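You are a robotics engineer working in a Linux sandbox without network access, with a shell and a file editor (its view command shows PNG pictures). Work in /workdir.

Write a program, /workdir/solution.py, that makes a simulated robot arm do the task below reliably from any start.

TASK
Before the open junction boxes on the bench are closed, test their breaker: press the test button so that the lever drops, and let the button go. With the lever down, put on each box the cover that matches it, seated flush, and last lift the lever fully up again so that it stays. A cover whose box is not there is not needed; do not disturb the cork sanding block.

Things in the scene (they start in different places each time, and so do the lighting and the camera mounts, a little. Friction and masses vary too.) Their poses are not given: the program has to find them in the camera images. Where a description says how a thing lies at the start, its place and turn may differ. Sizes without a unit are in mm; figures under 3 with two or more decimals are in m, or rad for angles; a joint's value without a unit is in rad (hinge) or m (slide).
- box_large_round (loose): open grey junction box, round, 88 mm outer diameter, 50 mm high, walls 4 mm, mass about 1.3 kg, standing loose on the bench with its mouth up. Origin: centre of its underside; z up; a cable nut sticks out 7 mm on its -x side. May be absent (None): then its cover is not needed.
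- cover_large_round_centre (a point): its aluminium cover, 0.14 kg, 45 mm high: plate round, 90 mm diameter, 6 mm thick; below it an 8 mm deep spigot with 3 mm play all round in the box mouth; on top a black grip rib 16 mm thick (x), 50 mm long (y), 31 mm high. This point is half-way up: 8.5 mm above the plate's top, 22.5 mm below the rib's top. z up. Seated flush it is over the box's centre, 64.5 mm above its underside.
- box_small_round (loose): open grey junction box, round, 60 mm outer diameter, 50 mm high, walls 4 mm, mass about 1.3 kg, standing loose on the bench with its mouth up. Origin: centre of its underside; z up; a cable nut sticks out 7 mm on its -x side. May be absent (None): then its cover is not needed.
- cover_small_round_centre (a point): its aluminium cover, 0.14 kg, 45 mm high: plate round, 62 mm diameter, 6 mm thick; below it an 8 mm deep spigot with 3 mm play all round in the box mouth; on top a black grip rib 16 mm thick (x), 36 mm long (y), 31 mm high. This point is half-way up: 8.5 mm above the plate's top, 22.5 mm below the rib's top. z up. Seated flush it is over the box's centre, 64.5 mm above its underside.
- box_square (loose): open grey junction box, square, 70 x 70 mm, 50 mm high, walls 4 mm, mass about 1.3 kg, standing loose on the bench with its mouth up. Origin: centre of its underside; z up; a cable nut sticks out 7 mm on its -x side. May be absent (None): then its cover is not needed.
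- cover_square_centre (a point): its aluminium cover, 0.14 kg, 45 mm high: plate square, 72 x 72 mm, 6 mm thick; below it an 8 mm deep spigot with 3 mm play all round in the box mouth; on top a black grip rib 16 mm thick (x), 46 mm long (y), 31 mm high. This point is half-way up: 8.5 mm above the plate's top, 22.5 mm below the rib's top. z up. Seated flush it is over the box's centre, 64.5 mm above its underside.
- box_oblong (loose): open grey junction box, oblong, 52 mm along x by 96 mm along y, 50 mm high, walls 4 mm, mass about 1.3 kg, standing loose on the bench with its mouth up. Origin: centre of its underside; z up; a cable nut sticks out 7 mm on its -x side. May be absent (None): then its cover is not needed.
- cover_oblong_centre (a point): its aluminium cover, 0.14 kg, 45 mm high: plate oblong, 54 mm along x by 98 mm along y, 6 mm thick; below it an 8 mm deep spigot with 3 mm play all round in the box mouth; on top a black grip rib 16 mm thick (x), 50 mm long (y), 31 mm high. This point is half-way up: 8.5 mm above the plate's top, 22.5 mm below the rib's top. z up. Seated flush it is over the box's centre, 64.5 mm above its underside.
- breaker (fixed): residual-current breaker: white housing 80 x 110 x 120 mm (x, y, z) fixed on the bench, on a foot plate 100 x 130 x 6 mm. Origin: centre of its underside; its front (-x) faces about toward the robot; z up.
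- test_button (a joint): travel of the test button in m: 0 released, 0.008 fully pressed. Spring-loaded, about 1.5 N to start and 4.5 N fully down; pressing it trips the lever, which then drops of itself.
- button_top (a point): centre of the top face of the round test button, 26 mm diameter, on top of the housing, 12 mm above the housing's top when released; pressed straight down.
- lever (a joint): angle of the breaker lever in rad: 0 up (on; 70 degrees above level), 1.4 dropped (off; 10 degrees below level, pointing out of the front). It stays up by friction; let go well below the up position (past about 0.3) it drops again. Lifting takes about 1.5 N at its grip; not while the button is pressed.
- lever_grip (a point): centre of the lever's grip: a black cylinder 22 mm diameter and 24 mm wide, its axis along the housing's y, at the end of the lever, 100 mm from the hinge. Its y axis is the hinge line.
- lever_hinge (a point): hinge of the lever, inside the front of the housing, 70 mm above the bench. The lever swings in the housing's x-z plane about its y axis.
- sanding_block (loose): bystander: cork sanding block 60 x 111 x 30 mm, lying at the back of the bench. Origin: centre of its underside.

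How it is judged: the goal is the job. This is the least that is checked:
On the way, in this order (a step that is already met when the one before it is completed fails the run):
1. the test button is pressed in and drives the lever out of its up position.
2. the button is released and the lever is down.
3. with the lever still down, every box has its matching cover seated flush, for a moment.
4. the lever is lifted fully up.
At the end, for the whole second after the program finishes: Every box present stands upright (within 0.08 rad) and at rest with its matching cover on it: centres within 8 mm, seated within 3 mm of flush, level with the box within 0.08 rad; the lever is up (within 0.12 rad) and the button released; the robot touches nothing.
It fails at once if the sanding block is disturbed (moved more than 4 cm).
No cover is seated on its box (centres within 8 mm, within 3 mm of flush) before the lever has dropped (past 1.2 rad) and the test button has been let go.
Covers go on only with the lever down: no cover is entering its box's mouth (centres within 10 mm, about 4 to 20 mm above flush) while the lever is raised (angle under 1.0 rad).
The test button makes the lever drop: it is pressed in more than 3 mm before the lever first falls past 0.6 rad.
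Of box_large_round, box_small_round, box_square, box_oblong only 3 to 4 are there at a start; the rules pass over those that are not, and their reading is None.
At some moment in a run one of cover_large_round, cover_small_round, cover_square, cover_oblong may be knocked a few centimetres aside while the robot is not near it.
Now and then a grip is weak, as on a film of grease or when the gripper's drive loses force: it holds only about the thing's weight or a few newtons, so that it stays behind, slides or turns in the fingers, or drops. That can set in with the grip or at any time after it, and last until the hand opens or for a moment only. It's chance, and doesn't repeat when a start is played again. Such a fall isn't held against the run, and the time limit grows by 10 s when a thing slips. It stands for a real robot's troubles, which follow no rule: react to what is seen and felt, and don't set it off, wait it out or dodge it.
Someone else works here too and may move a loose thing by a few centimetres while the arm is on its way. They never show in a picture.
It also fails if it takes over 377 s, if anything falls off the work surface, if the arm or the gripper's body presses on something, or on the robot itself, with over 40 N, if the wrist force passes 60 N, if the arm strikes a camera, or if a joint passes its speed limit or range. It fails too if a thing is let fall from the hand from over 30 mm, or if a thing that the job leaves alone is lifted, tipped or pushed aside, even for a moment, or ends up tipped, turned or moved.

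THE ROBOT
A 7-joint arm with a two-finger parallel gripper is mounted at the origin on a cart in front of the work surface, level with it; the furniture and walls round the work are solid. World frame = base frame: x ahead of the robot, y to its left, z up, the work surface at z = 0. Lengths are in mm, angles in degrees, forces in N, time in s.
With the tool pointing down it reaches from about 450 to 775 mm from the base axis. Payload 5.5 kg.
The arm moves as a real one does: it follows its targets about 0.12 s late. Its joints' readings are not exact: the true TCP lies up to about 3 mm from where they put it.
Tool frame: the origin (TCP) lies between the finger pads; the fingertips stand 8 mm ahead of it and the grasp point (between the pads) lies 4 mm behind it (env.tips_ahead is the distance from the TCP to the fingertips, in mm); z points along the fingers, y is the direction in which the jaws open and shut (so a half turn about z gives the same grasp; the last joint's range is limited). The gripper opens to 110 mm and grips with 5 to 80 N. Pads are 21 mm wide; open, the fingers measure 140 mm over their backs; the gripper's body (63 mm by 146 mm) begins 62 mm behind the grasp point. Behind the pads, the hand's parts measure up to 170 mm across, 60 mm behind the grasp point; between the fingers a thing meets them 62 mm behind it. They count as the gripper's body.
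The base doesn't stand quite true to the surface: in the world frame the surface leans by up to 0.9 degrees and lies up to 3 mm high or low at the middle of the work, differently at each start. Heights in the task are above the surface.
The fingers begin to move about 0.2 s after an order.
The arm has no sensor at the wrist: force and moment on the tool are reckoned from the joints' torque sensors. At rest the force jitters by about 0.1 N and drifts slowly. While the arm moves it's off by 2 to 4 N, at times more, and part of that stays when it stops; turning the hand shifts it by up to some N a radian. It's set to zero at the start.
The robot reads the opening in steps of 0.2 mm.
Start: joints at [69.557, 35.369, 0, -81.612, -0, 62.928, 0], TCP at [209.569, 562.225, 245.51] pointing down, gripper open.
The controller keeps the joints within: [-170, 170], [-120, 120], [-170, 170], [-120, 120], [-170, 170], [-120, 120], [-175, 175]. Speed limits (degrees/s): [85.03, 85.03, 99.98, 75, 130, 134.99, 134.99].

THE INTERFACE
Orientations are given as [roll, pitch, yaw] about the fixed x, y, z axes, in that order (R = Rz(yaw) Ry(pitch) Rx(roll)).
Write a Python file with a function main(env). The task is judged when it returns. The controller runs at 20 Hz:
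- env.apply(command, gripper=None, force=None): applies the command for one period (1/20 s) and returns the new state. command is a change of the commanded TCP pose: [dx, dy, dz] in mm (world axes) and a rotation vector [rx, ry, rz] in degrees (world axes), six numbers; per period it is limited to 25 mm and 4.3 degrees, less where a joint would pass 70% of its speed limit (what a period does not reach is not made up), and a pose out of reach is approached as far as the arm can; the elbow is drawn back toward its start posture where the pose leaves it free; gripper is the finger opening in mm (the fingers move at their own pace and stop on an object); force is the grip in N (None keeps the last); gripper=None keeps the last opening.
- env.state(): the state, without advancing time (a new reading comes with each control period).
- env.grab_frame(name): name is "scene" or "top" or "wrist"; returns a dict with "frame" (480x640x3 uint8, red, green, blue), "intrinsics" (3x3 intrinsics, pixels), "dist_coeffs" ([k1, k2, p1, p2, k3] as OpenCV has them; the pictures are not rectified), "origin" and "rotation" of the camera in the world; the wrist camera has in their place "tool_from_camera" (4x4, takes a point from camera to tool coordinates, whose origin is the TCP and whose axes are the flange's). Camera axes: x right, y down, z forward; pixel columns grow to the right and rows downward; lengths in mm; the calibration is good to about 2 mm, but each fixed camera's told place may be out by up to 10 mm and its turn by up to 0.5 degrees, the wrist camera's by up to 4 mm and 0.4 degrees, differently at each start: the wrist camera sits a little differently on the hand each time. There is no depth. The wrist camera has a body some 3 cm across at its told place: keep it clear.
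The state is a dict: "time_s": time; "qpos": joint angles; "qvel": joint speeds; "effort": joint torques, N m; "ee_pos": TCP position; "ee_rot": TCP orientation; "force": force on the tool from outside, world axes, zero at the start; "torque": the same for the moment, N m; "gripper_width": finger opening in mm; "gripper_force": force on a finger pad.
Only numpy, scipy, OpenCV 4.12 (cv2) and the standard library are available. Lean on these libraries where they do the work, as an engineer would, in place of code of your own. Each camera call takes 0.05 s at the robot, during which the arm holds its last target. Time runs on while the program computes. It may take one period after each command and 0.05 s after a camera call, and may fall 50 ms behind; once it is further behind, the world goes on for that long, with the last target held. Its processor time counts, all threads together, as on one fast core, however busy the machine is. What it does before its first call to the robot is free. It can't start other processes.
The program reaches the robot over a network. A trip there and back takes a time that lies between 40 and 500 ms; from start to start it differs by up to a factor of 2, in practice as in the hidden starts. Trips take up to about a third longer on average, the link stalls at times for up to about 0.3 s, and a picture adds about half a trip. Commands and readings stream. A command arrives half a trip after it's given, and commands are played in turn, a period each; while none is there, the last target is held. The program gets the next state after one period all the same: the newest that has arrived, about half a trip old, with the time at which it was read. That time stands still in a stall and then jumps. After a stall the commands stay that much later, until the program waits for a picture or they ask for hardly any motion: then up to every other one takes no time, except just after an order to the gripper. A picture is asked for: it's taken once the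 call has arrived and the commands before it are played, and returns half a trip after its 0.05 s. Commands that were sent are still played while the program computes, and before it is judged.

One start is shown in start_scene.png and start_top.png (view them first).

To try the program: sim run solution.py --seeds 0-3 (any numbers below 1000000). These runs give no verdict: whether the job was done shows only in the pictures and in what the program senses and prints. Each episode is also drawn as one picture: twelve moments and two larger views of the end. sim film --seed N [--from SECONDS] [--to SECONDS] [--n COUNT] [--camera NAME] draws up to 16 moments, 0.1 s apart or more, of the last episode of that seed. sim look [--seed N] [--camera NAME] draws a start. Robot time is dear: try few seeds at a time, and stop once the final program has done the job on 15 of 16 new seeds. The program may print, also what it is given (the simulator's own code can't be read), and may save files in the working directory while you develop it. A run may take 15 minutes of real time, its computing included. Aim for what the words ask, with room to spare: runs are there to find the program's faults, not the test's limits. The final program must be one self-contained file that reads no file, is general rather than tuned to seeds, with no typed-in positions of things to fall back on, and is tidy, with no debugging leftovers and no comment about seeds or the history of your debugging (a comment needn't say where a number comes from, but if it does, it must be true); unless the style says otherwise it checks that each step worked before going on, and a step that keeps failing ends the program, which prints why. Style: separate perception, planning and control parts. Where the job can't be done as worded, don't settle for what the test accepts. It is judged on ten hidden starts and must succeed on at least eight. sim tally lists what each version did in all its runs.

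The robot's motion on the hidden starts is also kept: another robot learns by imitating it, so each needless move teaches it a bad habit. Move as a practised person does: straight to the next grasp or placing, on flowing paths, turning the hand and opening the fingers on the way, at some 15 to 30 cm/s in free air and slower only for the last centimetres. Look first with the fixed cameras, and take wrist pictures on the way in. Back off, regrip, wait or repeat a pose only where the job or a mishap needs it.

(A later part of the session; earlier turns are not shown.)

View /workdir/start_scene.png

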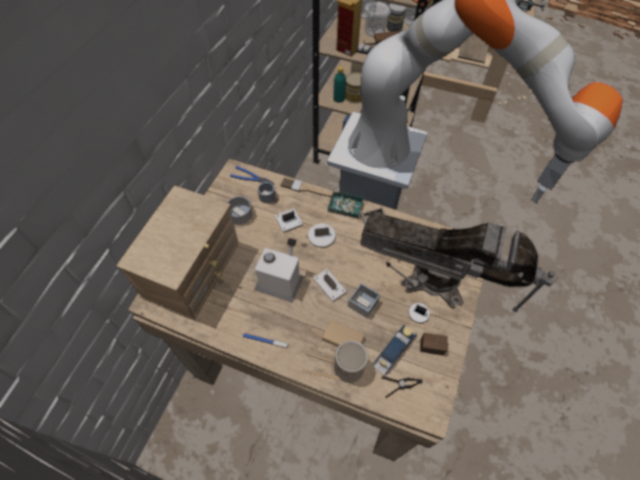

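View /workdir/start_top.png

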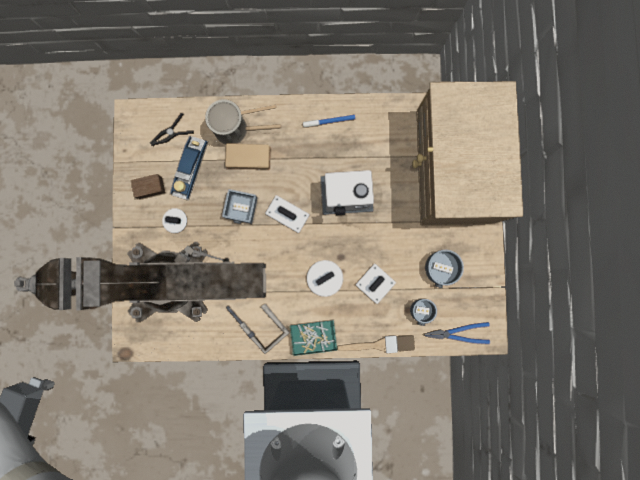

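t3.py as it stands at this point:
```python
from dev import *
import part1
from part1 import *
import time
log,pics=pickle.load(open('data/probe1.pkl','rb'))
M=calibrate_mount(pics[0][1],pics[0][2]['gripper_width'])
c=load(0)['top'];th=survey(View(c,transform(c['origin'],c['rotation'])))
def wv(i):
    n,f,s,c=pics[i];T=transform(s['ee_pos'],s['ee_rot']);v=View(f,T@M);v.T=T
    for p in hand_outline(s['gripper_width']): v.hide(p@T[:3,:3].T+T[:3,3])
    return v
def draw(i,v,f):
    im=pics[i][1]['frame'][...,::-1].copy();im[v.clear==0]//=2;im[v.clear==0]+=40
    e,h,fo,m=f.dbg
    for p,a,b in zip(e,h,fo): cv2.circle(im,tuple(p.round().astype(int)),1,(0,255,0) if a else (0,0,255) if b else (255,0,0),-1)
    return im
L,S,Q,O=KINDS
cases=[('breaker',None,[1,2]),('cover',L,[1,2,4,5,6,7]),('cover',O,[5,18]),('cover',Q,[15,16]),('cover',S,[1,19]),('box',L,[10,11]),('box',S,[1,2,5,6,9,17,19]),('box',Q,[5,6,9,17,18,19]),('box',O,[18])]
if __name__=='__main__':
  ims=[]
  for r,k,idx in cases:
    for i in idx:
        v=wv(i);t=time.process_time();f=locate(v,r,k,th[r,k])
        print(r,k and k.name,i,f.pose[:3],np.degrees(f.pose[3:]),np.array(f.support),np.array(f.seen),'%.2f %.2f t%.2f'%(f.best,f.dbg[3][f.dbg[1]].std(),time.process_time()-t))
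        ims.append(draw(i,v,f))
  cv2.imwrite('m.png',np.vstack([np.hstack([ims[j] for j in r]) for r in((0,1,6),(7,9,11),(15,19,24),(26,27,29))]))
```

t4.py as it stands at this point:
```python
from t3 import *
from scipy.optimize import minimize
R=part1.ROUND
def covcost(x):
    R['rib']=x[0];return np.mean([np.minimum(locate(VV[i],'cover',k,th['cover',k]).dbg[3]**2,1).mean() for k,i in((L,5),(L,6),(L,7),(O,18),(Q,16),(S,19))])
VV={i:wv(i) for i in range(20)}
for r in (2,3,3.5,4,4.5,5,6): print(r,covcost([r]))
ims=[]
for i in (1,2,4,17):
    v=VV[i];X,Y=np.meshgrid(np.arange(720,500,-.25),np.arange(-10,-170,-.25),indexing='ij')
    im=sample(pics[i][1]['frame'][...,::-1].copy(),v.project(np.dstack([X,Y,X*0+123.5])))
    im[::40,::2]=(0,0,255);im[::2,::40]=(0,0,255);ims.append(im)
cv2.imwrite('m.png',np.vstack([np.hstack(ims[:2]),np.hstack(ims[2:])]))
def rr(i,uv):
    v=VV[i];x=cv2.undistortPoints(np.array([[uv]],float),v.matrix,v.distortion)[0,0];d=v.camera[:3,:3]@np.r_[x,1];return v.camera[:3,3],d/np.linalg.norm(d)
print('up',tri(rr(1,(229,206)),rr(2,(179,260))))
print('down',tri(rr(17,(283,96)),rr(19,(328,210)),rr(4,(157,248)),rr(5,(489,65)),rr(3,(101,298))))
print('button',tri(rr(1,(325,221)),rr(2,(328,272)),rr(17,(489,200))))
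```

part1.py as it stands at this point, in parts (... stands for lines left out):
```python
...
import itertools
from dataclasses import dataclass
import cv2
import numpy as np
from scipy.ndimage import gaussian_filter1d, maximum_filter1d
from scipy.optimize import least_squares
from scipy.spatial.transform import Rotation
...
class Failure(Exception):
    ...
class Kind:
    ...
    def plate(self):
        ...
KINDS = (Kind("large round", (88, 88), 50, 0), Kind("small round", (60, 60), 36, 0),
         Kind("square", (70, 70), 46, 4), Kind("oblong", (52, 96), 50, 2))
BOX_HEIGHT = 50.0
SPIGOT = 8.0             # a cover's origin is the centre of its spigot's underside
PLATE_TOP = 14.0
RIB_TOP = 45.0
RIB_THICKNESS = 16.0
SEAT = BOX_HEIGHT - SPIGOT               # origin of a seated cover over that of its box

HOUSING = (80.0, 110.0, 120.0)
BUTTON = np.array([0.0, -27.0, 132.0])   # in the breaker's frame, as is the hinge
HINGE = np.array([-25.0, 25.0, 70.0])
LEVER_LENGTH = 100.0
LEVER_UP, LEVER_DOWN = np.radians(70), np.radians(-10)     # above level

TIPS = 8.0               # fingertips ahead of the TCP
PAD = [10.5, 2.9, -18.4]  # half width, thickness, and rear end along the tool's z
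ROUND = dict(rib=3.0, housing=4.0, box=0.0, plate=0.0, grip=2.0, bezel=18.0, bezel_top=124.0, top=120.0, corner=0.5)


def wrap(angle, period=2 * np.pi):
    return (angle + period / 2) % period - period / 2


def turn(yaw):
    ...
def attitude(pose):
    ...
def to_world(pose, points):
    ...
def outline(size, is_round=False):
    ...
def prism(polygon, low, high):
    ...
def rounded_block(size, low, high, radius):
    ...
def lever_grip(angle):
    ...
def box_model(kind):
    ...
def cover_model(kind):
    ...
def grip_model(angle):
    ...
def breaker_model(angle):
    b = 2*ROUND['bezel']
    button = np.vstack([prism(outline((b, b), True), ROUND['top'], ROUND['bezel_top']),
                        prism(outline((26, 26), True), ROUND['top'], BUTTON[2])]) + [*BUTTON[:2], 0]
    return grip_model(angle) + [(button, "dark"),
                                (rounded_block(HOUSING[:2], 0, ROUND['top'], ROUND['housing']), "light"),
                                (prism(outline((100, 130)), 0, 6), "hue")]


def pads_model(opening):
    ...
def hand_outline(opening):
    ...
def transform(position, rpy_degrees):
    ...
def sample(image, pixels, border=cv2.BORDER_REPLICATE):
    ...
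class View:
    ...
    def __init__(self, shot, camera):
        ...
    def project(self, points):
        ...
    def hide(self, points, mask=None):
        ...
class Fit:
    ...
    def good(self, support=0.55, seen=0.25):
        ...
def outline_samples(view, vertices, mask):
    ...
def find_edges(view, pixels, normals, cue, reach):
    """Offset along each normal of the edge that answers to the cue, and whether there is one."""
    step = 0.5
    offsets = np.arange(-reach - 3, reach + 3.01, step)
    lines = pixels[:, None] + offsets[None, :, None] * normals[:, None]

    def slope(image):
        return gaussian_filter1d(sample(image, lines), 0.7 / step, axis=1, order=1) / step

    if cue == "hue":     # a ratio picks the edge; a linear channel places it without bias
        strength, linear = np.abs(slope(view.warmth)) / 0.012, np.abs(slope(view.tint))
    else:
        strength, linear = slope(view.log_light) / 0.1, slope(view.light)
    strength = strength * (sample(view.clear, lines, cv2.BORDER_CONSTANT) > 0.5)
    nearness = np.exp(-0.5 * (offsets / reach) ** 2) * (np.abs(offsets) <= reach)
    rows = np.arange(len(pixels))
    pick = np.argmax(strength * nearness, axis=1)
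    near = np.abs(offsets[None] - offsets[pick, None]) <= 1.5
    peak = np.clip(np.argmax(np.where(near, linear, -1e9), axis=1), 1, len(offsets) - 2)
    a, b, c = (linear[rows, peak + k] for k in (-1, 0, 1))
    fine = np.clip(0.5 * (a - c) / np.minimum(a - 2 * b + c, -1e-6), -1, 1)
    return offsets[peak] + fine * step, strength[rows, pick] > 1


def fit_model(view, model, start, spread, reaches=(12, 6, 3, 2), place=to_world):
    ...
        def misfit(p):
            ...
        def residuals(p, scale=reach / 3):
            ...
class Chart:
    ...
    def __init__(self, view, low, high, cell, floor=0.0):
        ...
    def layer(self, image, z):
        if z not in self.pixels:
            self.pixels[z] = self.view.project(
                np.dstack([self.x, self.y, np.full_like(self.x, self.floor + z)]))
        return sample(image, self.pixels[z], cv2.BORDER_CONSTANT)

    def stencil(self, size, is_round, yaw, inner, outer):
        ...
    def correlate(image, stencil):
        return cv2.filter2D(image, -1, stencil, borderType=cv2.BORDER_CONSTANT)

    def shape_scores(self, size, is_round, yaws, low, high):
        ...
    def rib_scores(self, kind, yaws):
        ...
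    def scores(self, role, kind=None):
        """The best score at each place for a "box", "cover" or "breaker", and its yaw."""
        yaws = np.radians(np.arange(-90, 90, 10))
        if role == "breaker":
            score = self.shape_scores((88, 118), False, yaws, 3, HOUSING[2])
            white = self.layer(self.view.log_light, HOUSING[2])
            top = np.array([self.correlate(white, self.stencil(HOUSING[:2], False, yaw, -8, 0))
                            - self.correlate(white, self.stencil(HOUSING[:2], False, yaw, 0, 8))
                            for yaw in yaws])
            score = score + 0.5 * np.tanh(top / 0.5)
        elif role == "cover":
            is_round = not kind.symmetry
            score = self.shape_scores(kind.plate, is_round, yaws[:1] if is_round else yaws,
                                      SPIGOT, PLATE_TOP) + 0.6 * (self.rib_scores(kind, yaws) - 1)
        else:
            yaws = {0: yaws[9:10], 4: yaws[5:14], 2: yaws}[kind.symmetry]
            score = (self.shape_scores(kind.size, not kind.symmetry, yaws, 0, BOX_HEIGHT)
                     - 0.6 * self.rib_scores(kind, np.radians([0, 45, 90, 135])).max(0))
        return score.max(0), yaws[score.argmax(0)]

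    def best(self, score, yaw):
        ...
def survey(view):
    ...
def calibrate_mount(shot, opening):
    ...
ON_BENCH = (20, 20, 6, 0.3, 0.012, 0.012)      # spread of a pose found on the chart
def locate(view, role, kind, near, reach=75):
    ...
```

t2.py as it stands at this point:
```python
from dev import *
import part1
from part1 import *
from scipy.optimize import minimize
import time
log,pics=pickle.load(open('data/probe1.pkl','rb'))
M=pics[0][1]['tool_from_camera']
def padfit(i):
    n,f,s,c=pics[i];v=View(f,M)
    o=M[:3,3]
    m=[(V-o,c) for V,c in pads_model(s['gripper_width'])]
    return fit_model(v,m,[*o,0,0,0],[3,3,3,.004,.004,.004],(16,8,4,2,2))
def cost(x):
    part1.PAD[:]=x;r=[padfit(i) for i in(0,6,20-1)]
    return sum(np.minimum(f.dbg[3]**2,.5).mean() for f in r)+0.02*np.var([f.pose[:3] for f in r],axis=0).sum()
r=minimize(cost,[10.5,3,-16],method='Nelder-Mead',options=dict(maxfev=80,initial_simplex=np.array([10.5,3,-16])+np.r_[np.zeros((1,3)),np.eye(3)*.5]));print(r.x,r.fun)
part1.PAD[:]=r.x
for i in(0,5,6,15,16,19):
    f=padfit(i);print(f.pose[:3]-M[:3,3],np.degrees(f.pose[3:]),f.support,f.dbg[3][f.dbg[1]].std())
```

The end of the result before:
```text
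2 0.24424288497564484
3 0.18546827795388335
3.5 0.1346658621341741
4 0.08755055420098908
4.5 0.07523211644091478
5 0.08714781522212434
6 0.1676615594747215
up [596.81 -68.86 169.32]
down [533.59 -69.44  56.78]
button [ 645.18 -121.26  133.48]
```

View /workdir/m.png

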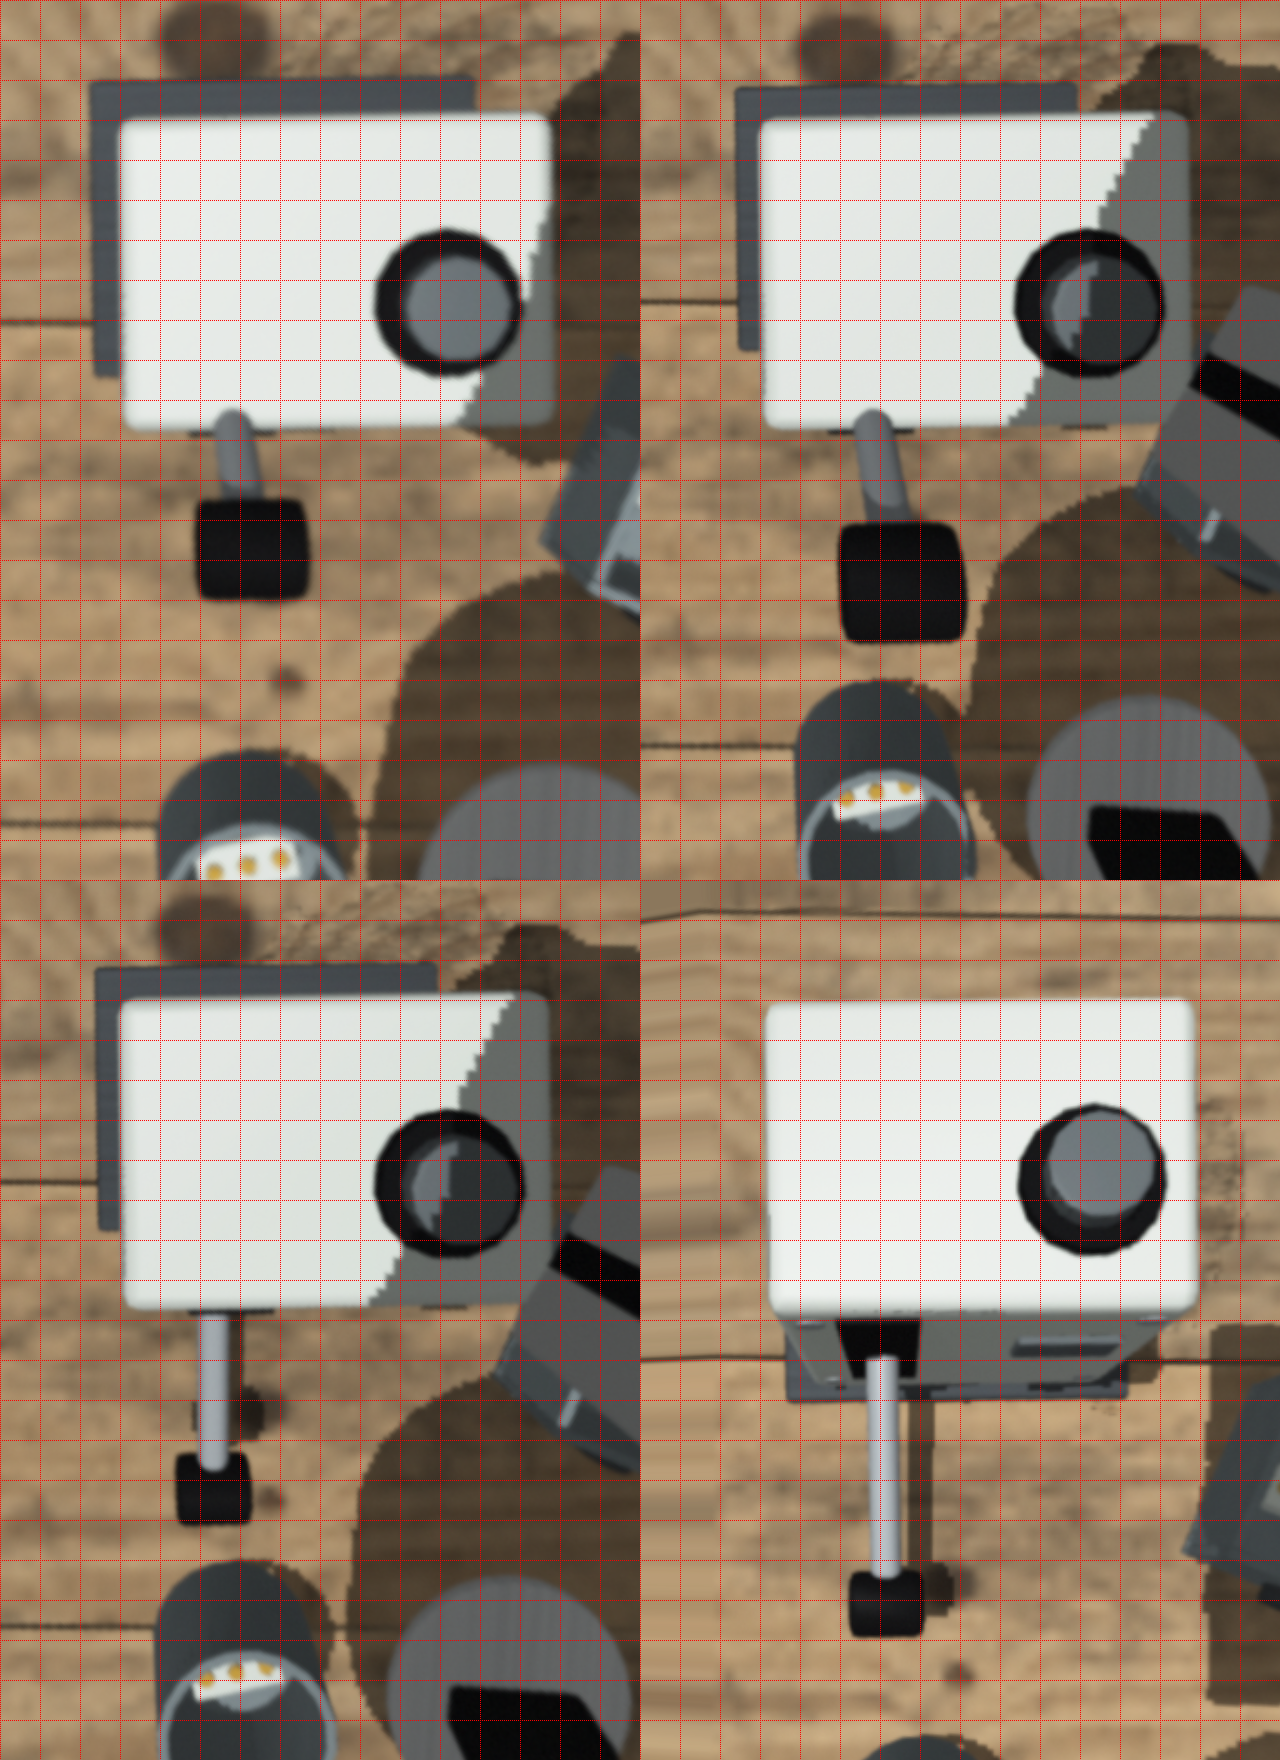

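```bash
cd /workdir; python3 - <<'E'
s=open('part1.py').read()
s=s.replace("rib=3.0","rib=4.5").replace("[0.0, -27.0, 132.0]","[-8.0, -28.0, 132.0]").replace("[-25.0, 25.0, 70.0]","[-20.0, 25.0, 70.0]").replace("bezel=18.0","bezel=18.5")
s=s.replace("score = score + 0.5 * np.tanh(top / 0.5)","score = 0.5 * score + np.tanh(top)")
open('part1.py','w').write(s)
E
cat > t4.py <<'E'
from t3 import *
from scipy.optimize import minimize
R=part1.ROUND
VV={i:wv(i) for i in (1,2,3,4,17,19)}
def fits(): return [fit_model(VV[i],breaker_model(LEVER_UP if i<3 else LEVER_DOWN),[652,-94,3.5,.015,0,0],ON_BENCH,(5,3,2)) for i in (1,2,4,17)]
def cost(x):
    R['housing'],R['grip'],R['bezel'],R['bezel_top']=x[:4];part1.BUTTON[:2]=x[4:6];part1.HINGE[:2]=x[6:8]
    return np.mean([np.minimum(f.dbg[3][f.dbg[2]]**2,1).mean() for f in fits()])
x=np.array([4,2,18.5,124,-8,-28,-20,25.])
r=minimize(cost,x,method='Nelder-Mead',options=dict(maxfev=300,initial_simplex=x+np.r_[np.zeros((1,8)),np.eye(8)*.7]));print(r.x,r.fun);cost(r.x)
F=fits()
for f in F:print(f.pose[:3],np.degrees(f.pose[3:]),np.array(f.support),np.array(f.seen))
for i in(1,2):
    f=locate(VV[i],'breaker',None,th['breaker',None]);print(f.pose[:3],np.array(f.support),f.best)
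ims=[draw(i,VV[i],f) for i,f in zip((1,2,4,17),F)]
cv2.imwrite('m.png',np.vstack([np.hstack(ims[:2]),np.hstack(ims[2:])]))
E
python3 t4.py
```

View /workdir/m.png

```text
[  4.59   2.15  18.41 123.8   -7.49 -28.01 -20.54  25.67] 0.17119094997415643
[656.19 -93.77   0.56] [ 0.77  0.12 -2.32] [1. 1. 0. 1.] [1.   1.   1.   0.54]
[656.2  -93.75   2.33] [ 0.83  0.09 -2.3 ] [1.   0.99 0.   0.98] [1.   1.   0.94 0.54]
[655.6  -94.09   9.47] [ 0.61 -1.   -1.54] [0.71 0.51 0.03 0.94] [1.   1.   0.92 0.53]
[651.87 -95.34   0.01] [ 0.16 -0.05  0.47] [0.87 1.   0.04 0.18] [1.   1.   1.   0.38]
[ 260. -512.    0.] [0. 0. 0. 0.] 0.0
[ 260. -512.    0.] [0. 0. 0. 0.] 0.0
```

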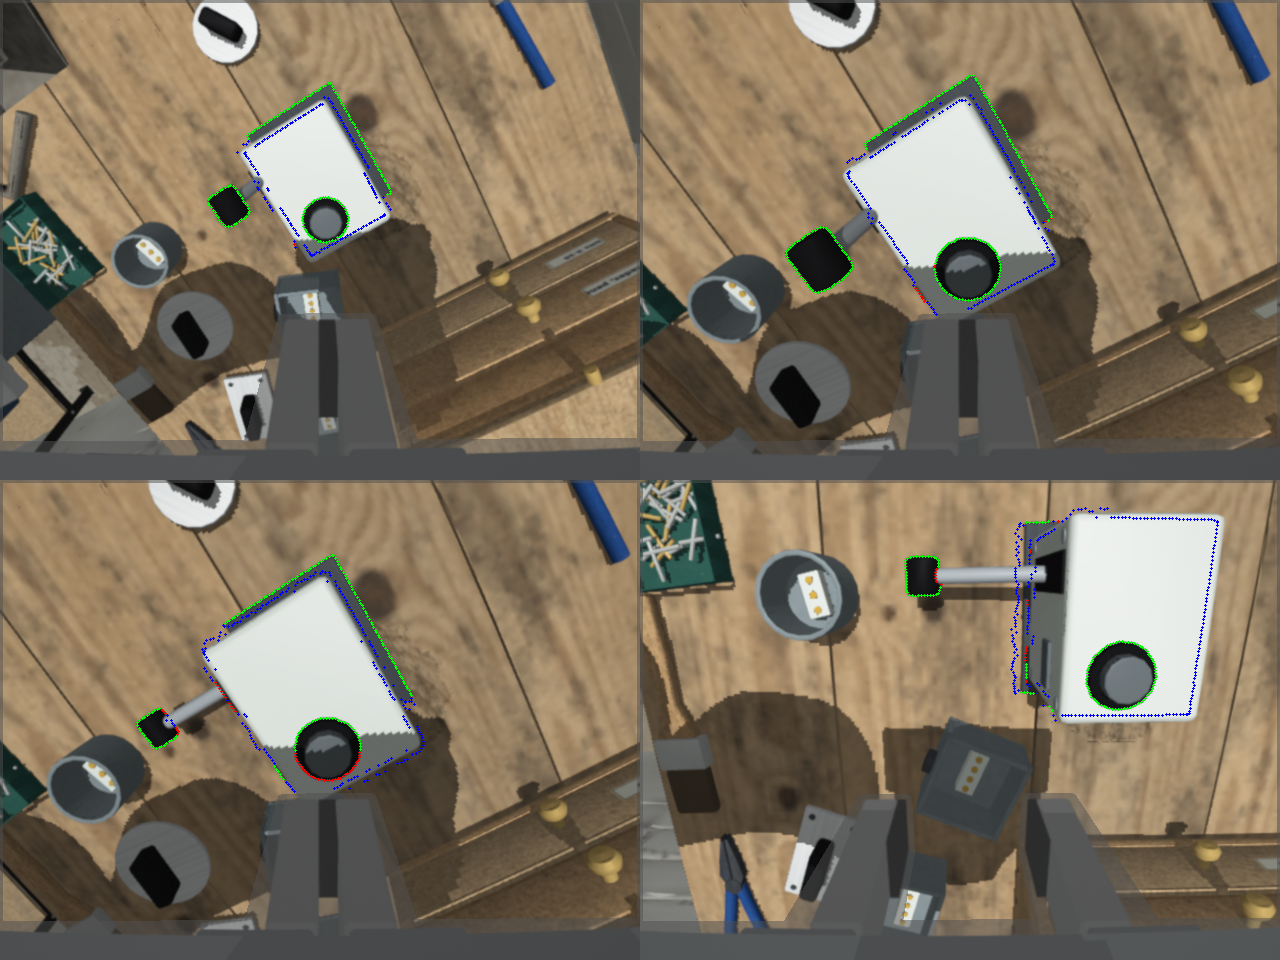

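```bash
cd /workdir; python3 - <<'E'
s=open('part1.py').read()
s=s.replace("""        strength, linear = slope(view.log_light) / 0.1, slope(view.light)
""","""        sign = 1 if cue == "dark" else -1
        strength, linear = sign * slope(view.log_light) / 0.06, sign * slope(view.light)
""")
s=s.replace("return sample(image, self.pixels[z], cv2.BORDER_CONSTANT)","return sample(image, self.pixels[z])").replace("borderType=cv2.BORDER_CONSTANT","borderType=cv2.BORDER_REPLICATE")
s=s.replace("(prism(outline((100, 130)), 0, 6), \"hue\")","(prism(outline((100, 130))+[ROUND['foot'],0], 0, 6), \"hue\")").replace("corner=0.5","foot=0.0")
open('part1.py','w').write(s)
s=open('t4.py').read()
s=s.replace("x[6:8]","x[6:8];R['foot']=x[8]").replace("25.])","25.,4])").replace("(1,8)),np.eye(8)","(1,9)),np.eye(9)").replace("maxfev=300","maxfev=500")
open('t4.py','w').write(s)
E
python3 t4.py
```

View /workdir/m.png

```text
[  4.33   0.59  18.65 122.17  -8.02 -27.31 -16.11  23.12   4.13] 0.11380940401320266
[652.01 -93.84  -0.01] [ 0.86  0.65 -0.28] [0.   1.   0.97 1.  ] [1.   1.   1.   0.54]
[652.03 -93.83   1.57] [ 0.9   0.59 -0.26] [0.01 1.   0.87 1.  ] [1.   1.   0.93 0.55]
[651.92 -93.8    1.66] [ 0.88  0.6  -0.25] [0.05 1.   0.89 1.  ] [1.   1.   0.93 0.55]
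[653.1  -94.93   1.43] [ 0.85  0.45 -0.03] [0.02 1.   0.88 0.93] [1.   1.   1.   0.36]
[652.01 -93.84  -0.04] [0.   1.   0.97 1.  ] 0.83239305
[652.03 -93.83   1.56] [0.01 1.   0.87 1.  ] 0.7882613
```

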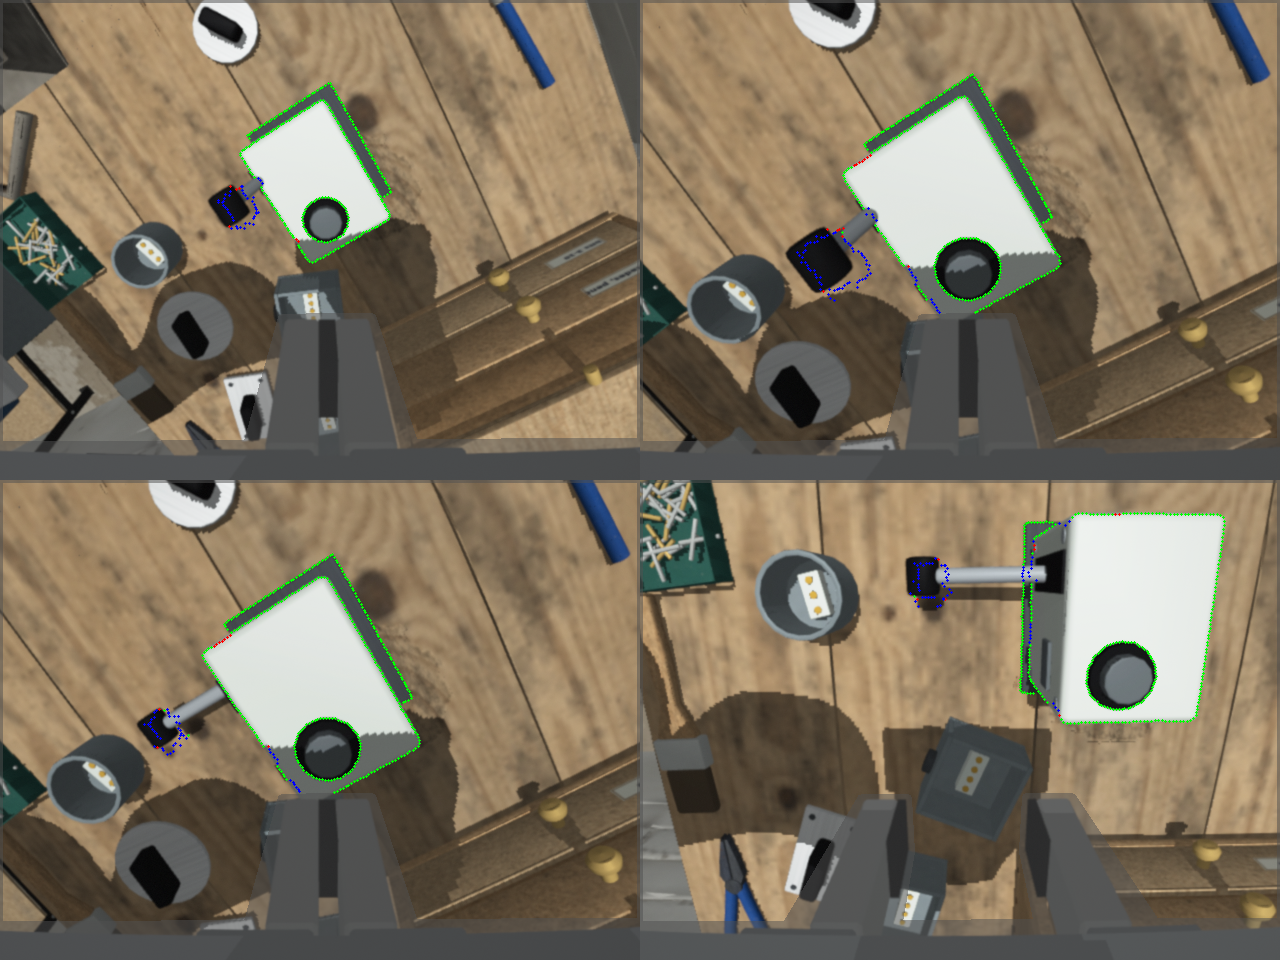

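```bash
cd /workdir; sed -i "s/\.dbg\[3\]\[f.dbg\[2\]\]\*\*2,1)/.dbg[3]**2+~f.dbg[2],1)/" t4.py; python3 t4.py; sed -i "s/ROUND\['housing'\]), \"light\")/ROUND['housing']), \"hue\")/" part1.py; python3 t4.py
```

```text
[  4.33   3.59  18.7  122.11  -8.03 -27.31 -21.33  25.88   3.77] 0.19908180776611045
[652.39 -93.87   0.11] [ 0.83  0.6  -0.48] [0.54 1.   0.96 1.  ] [1.   1.   1.   0.54]
[652.39 -93.83   1.6 ] [ 0.88  0.57 -0.44] [0.51 1.   0.87 1.  ] [1.   1.   0.93 0.55]
[652.31 -93.76   1.62] [ 0.83  0.61 -0.45] [0.42 1.   0.89 1.  ] [1.   1.   0.93 0.55]
[653.43 -94.94   1.26] [ 0.79  0.44 -0.15] [0.37 1.   0.89 0.93] [1.   1.   1.   0.36]
[652.39 -93.87   0.08] [0.54 1.   0.96 1.  ] 0.83239305
[652.4  -93.83   1.59] [0.51 1.   0.87 1.  ] 0.7882613
[  4.2    2.4   18.06 124.58  -7.9  -26.82 -20.91  26.78   3.46] 0.15956254950606458
[652.5  -93.92   3.77] [ 0.88  0.26 -0.26] [0.98 1.   0.93 1.  ] [1.   1.   1.   0.54]
[652.61 -93.85   3.19] [ 0.93  0.31 -0.33] [1.   0.98 0.92 0.98] [1.   1.   0.93 0.55]
[652.5  -93.79   3.12] [ 0.81  0.34 -0.29] [0.9  0.98 0.92 0.98] [1.   1.   0.93 0.54]
[653.54 -95.06   2.98] [ 0.71  0.25 -0.77] [0.87 0.99 0.88 0.94] [1.   1.   1.   0.35]
[652.5  -93.92   3.75] [0.98 1.   0.93 1.  ] 0.83239305
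[652.61 -93.85   3.18] [1.   0.98 0.92 0.98] 0.7882613
```

```bash
cd /workdir; python3 - <<'E'
s=open('part1.py').read()
s=s.replace("[-8.0, -28.0, 132.0]","[-8.0, -27.0, 132.0]").replace("[-20.0, 25.0, 70.0]","[-21.0, 27.0, 70.0]").replace("bezel=18.5","bezel=18.0").replace("grip=2.0","grip=2.3").replace("bezel_top=124.0","bezel_top=124.5").replace("foot=0.0","foot=3.5")
open('part1.py','w').write(s)
E
cat > t4.py <<'E'
from t3 import *
for n,f,s,c in pics[::2]: print(n,s['qpos'],s['ee_pos'],s['ee_rot'][2]%360)
cov=locate(wv(6),'cover',L,th['cover',L]).pose;print(cov)
ims=[]
for i in (7,8,9,10,11,12,13,14,15):
    v=wv(i);p=cov.copy();p[3]=0
    if i>7:p[:3]+=v.T[:3,3]-wv(8).T[:3,3] if i<15 else wv(14).T[:3,3]-wv(8).T[:3,3]
    for sp in ((3,3,3,.05,.015,.015),(8,8,8,.05,.2,.2)):
        f=fit_model(v,cover_model(L),p,sp,(8,4,3,2));print(i,pics[i][0],f.pose[:3]-p[:3],np.degrees(f.pose[3:]),np.array(f.support),np.array(f.seen))
    ims.append(draw(i,v,f))
cv2.imwrite('m.png',np.vstack([np.hstack(ims[i:i+3]) for i in (0,3,6)]))
P=[]
for s in range(16):
    c=load(s)['top'];t=survey(View(c,transform(c['origin'],c['rotation'])));P+=[p[:2] for p in t.values()];print(len(t),t['breaker',None][:4],end=' ')
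P=np.array(P);print(np.sort(np.hypot(*P.T))[[0,1,2,3,-3,-2,-1]],P.min(0),P.max(0))
E
python3 t4.py
```

View /workdir/m.png

```text
start [ 69.56  35.42  -0.   -81.52  -0.    63.06   0.  ] [209.56 562.23 245.51] 249.55704237388062
brk [ -7.25  44.11  -5.28 -70.59   4.03  65.47 -72.72] [ 645.   -117.02  220.  ] 239.99904436169425
released [-10.02  44.02  -0.47 -70.59   0.35  65.4  -70.5 ] [ 644.99 -117.04  220.  ] 239.99817596502123
cover [ -24.41   31.53    2.63 -109.89   -2.21   38.63 -110.44] [ 433.99 -178.01  130.  ] 270.001458843054
gripped [ -23.23   43.37    1.16 -109.78   -1.76   26.87 -110.82] [ 434.02 -178.02   33.03] 270.00061529885267
box hi [ 17.07  47.98   3.22 -63.44  -2.57  68.65 -69.84] [647.96 219.98 219.93] 270.0007874909404
box above [ 23.85  55.55   1.31 -58.37  -1.18  66.09 -64.93] [647.96 294.97 159.93] 270.0011273838926
open [ 24.38  61.07   0.21 -59.5   -0.21  59.43 -65.42] [647.99 294.99  84.25] 270.0010267016692
sq cover [ 16.43  47.44  -3.23 -67.55   2.62  65.08 -56.86] [650.01 169.95 200.  ] 249.99807502307817
boxes2 [ -30.41   38.13   -0.81  -87.83    0.61   54.04 -121.41] [ 499.97 -300.03  179.99] 269.9975951278887
[ 433.24 -184.71    1.13   -0.08    0.02   -0.  ]
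7 at cover [-0.1   0.36  0.87] [-4.34  1.13  0.02] [1.   0.98] [0.84 0.56]
7 at cover [-0.1   0.37  0.9 ] [-4.34  1.16  0.02] [0.99 0.98] [0.84 0.56]
8 gripped [ 0.7  -0.22  0.43] [-0.18  1.54  0.13] [1.   0.98] [0.18 0.66]
8 gripped [ 0.7  -0.13  0.44] [-0.16  1.81  0.16] [1.   0.98] [0.18 0.66]
9 held [ 0.51 -0.41  0.73] [-0.19  1.13  0.71] [1.   0.89] [0.17 0.66]
9 held [ 0.45 -0.38  0.87] [0.06 1.1  1.13] [1.  0.9] [0.17 0.66]
10 box hi [ 0.67 -0.36  0.16] [-0.15  1.62  0.28] [1.   0.91] [0.18 0.66]
10 box hi [ 0.67 -0.26  0.17] [-0.07  1.93  0.36] [1.   0.91] [0.18 0.66]
11 box [ 0.73 -0.31  0.22] [-0.17  1.76  0.06] [1.   0.99] [0.18 0.66]
11 box [ 0.73 -0.17  0.24] [-0.09  2.15  0.11] [1.   0.99] [0.18 0.66]
12 box above [ 0.69 -0.28  0.14] [-0.23  1.84  0.03] [1.   0.92] [0.18 0.66]
12 box above [ 0.68 -0.09  0.09] [-0.2   2.39  0.13] [1.  0.9] [0.17 0.65]
13 placed [ 1.33 -0.99  0.93] [ 0.48  0.62 -0.42] [1.   0.85] [0.17 0.65]
13 placed [ 1.35 -1.06  0.94] [ 0.17  0.41 -0.74] [1.   0.85] [0.17 0.65]
14 open [1.31 2.07 5.66] [-0.98  0.23 -4.46] [0.64 0.48] [0.85 0.51]
14 open [ 2.86 -1.38  1.12] [ 0.03 -7.1  -7.26] [0.99 0.78] [0.87 0.5 ]
15 after [1.45 0.95 6.05] [-0.09 -0.13 -4.22] [0.63 0.66] [1. 1.]
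15 after [ 2.8  -1.48  0.44] [-0.18 -7.25 -7.13] [0.99 0.87] [1. 1.]
9 [655. -93.   0.   0.] 9 [ 661. -102.    0.    0.] 9 [ 673. -135.    0.    0.] 8 [ 673. -138.    0.    0.] 8 [ 679.   -153.      0.     -0.35] 8 [ 637. -117.    0.    0.] 8 [ 652.   -165.      0.     -0.35] 9 [ 649. -102.    0.    0.] 8 [ 658.   -147.      0.     -0.17] 9 [ 676. -117.    0.    0.] 8 [ 670.   -144.      0.     -0.17] 9 [ 673.   -162.      0.     -0.17] 8 [ 655. -144.    0.    0.] 9 [ 634. -117.    0.    0.] 8 [655. -72.   0.   0.] 8 [ 688. -183.    0.    0.] [429.79 431.07 435.4  436.96 717.   729.41 729.71] [ 403. -456.] [706. 354.]
```

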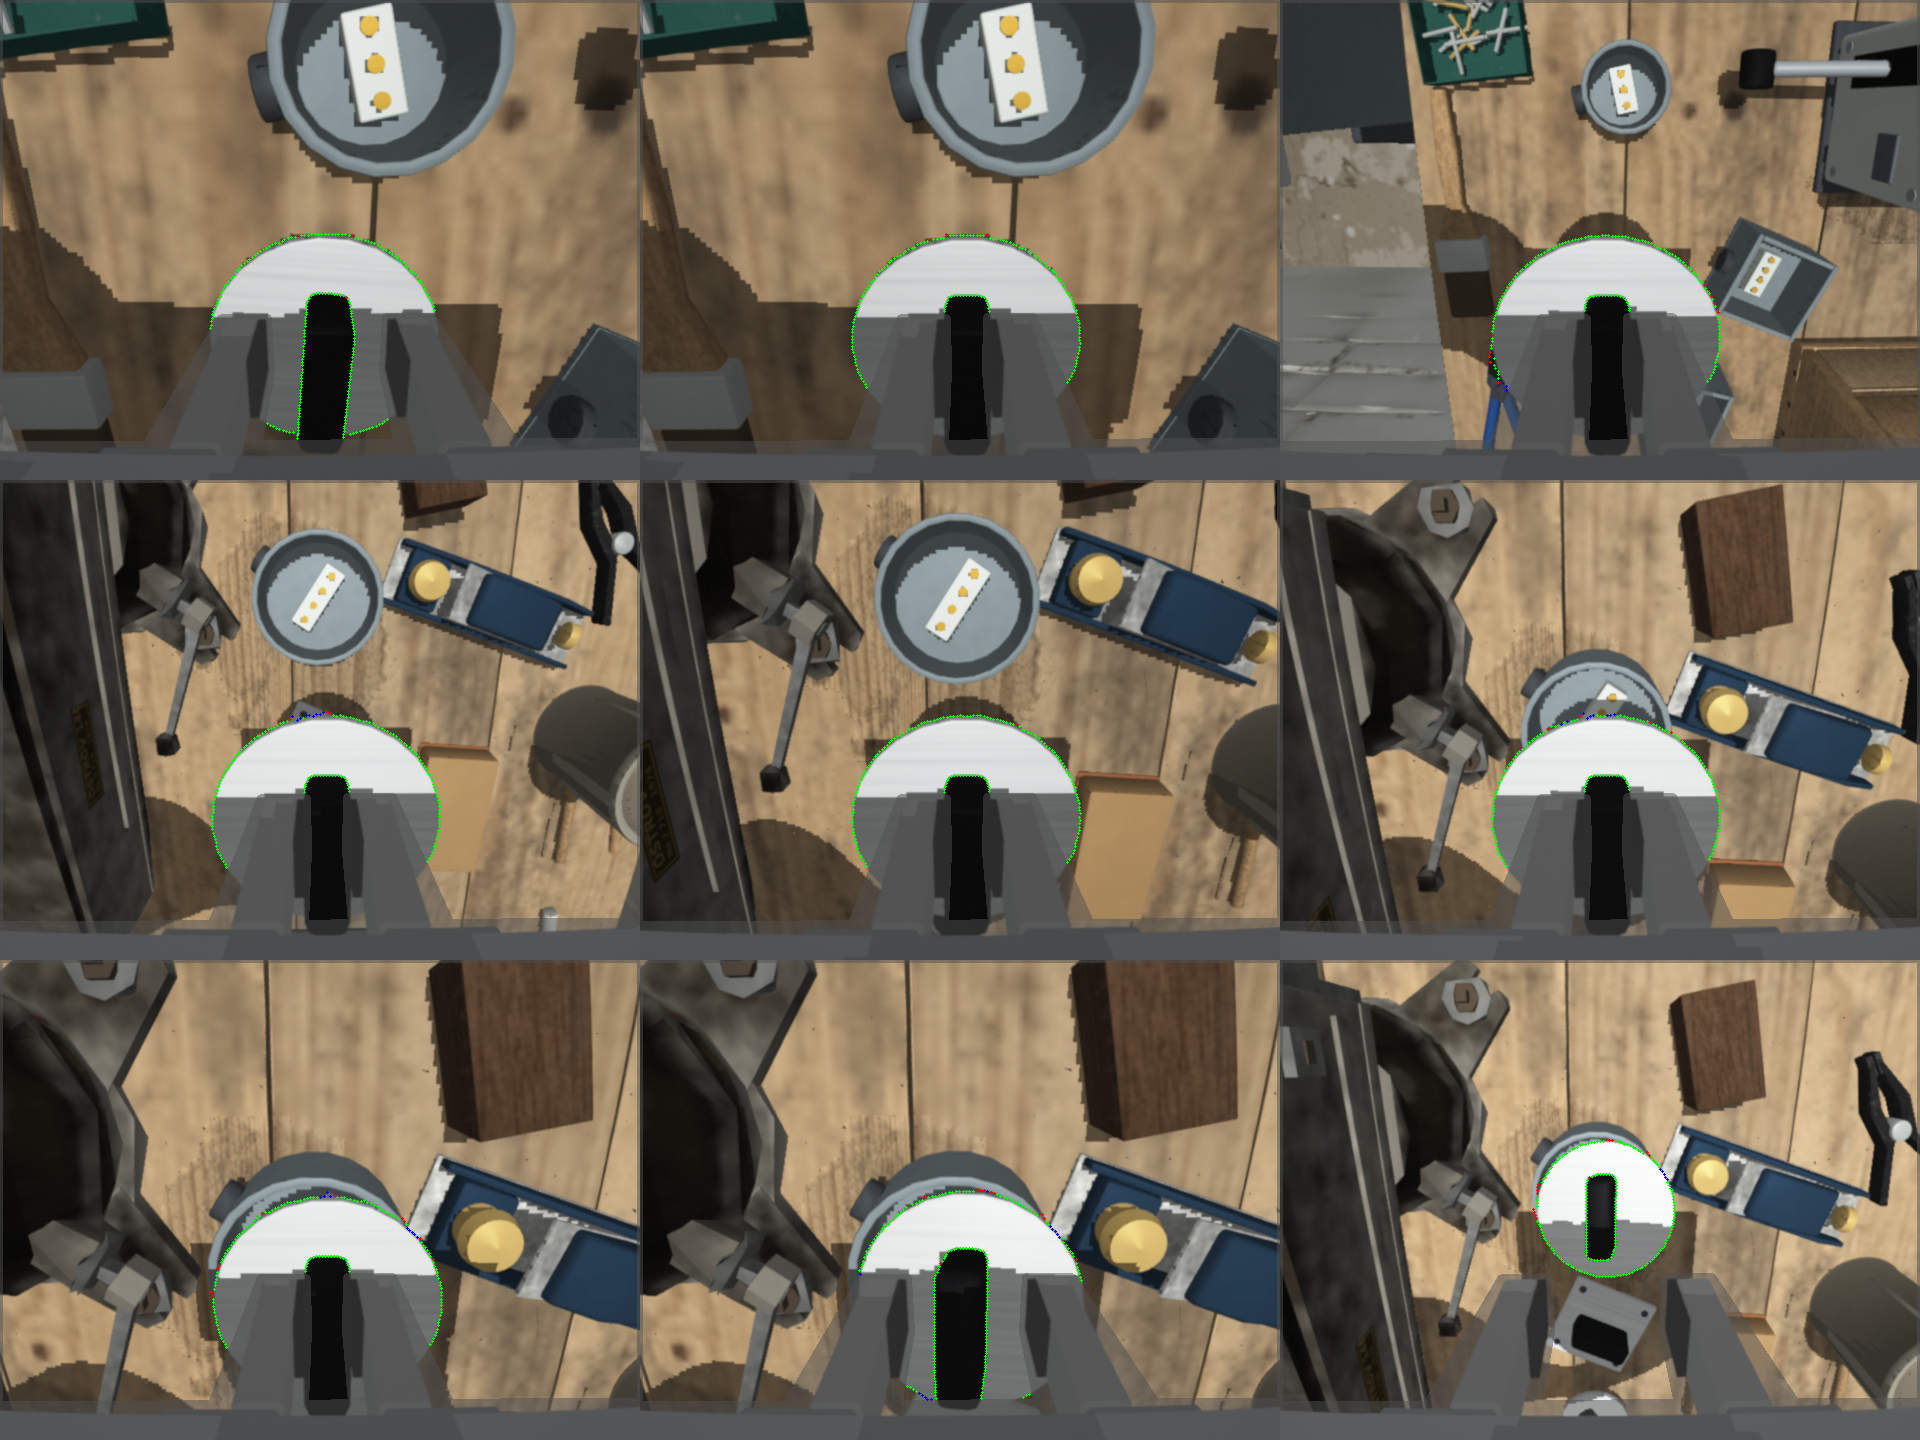

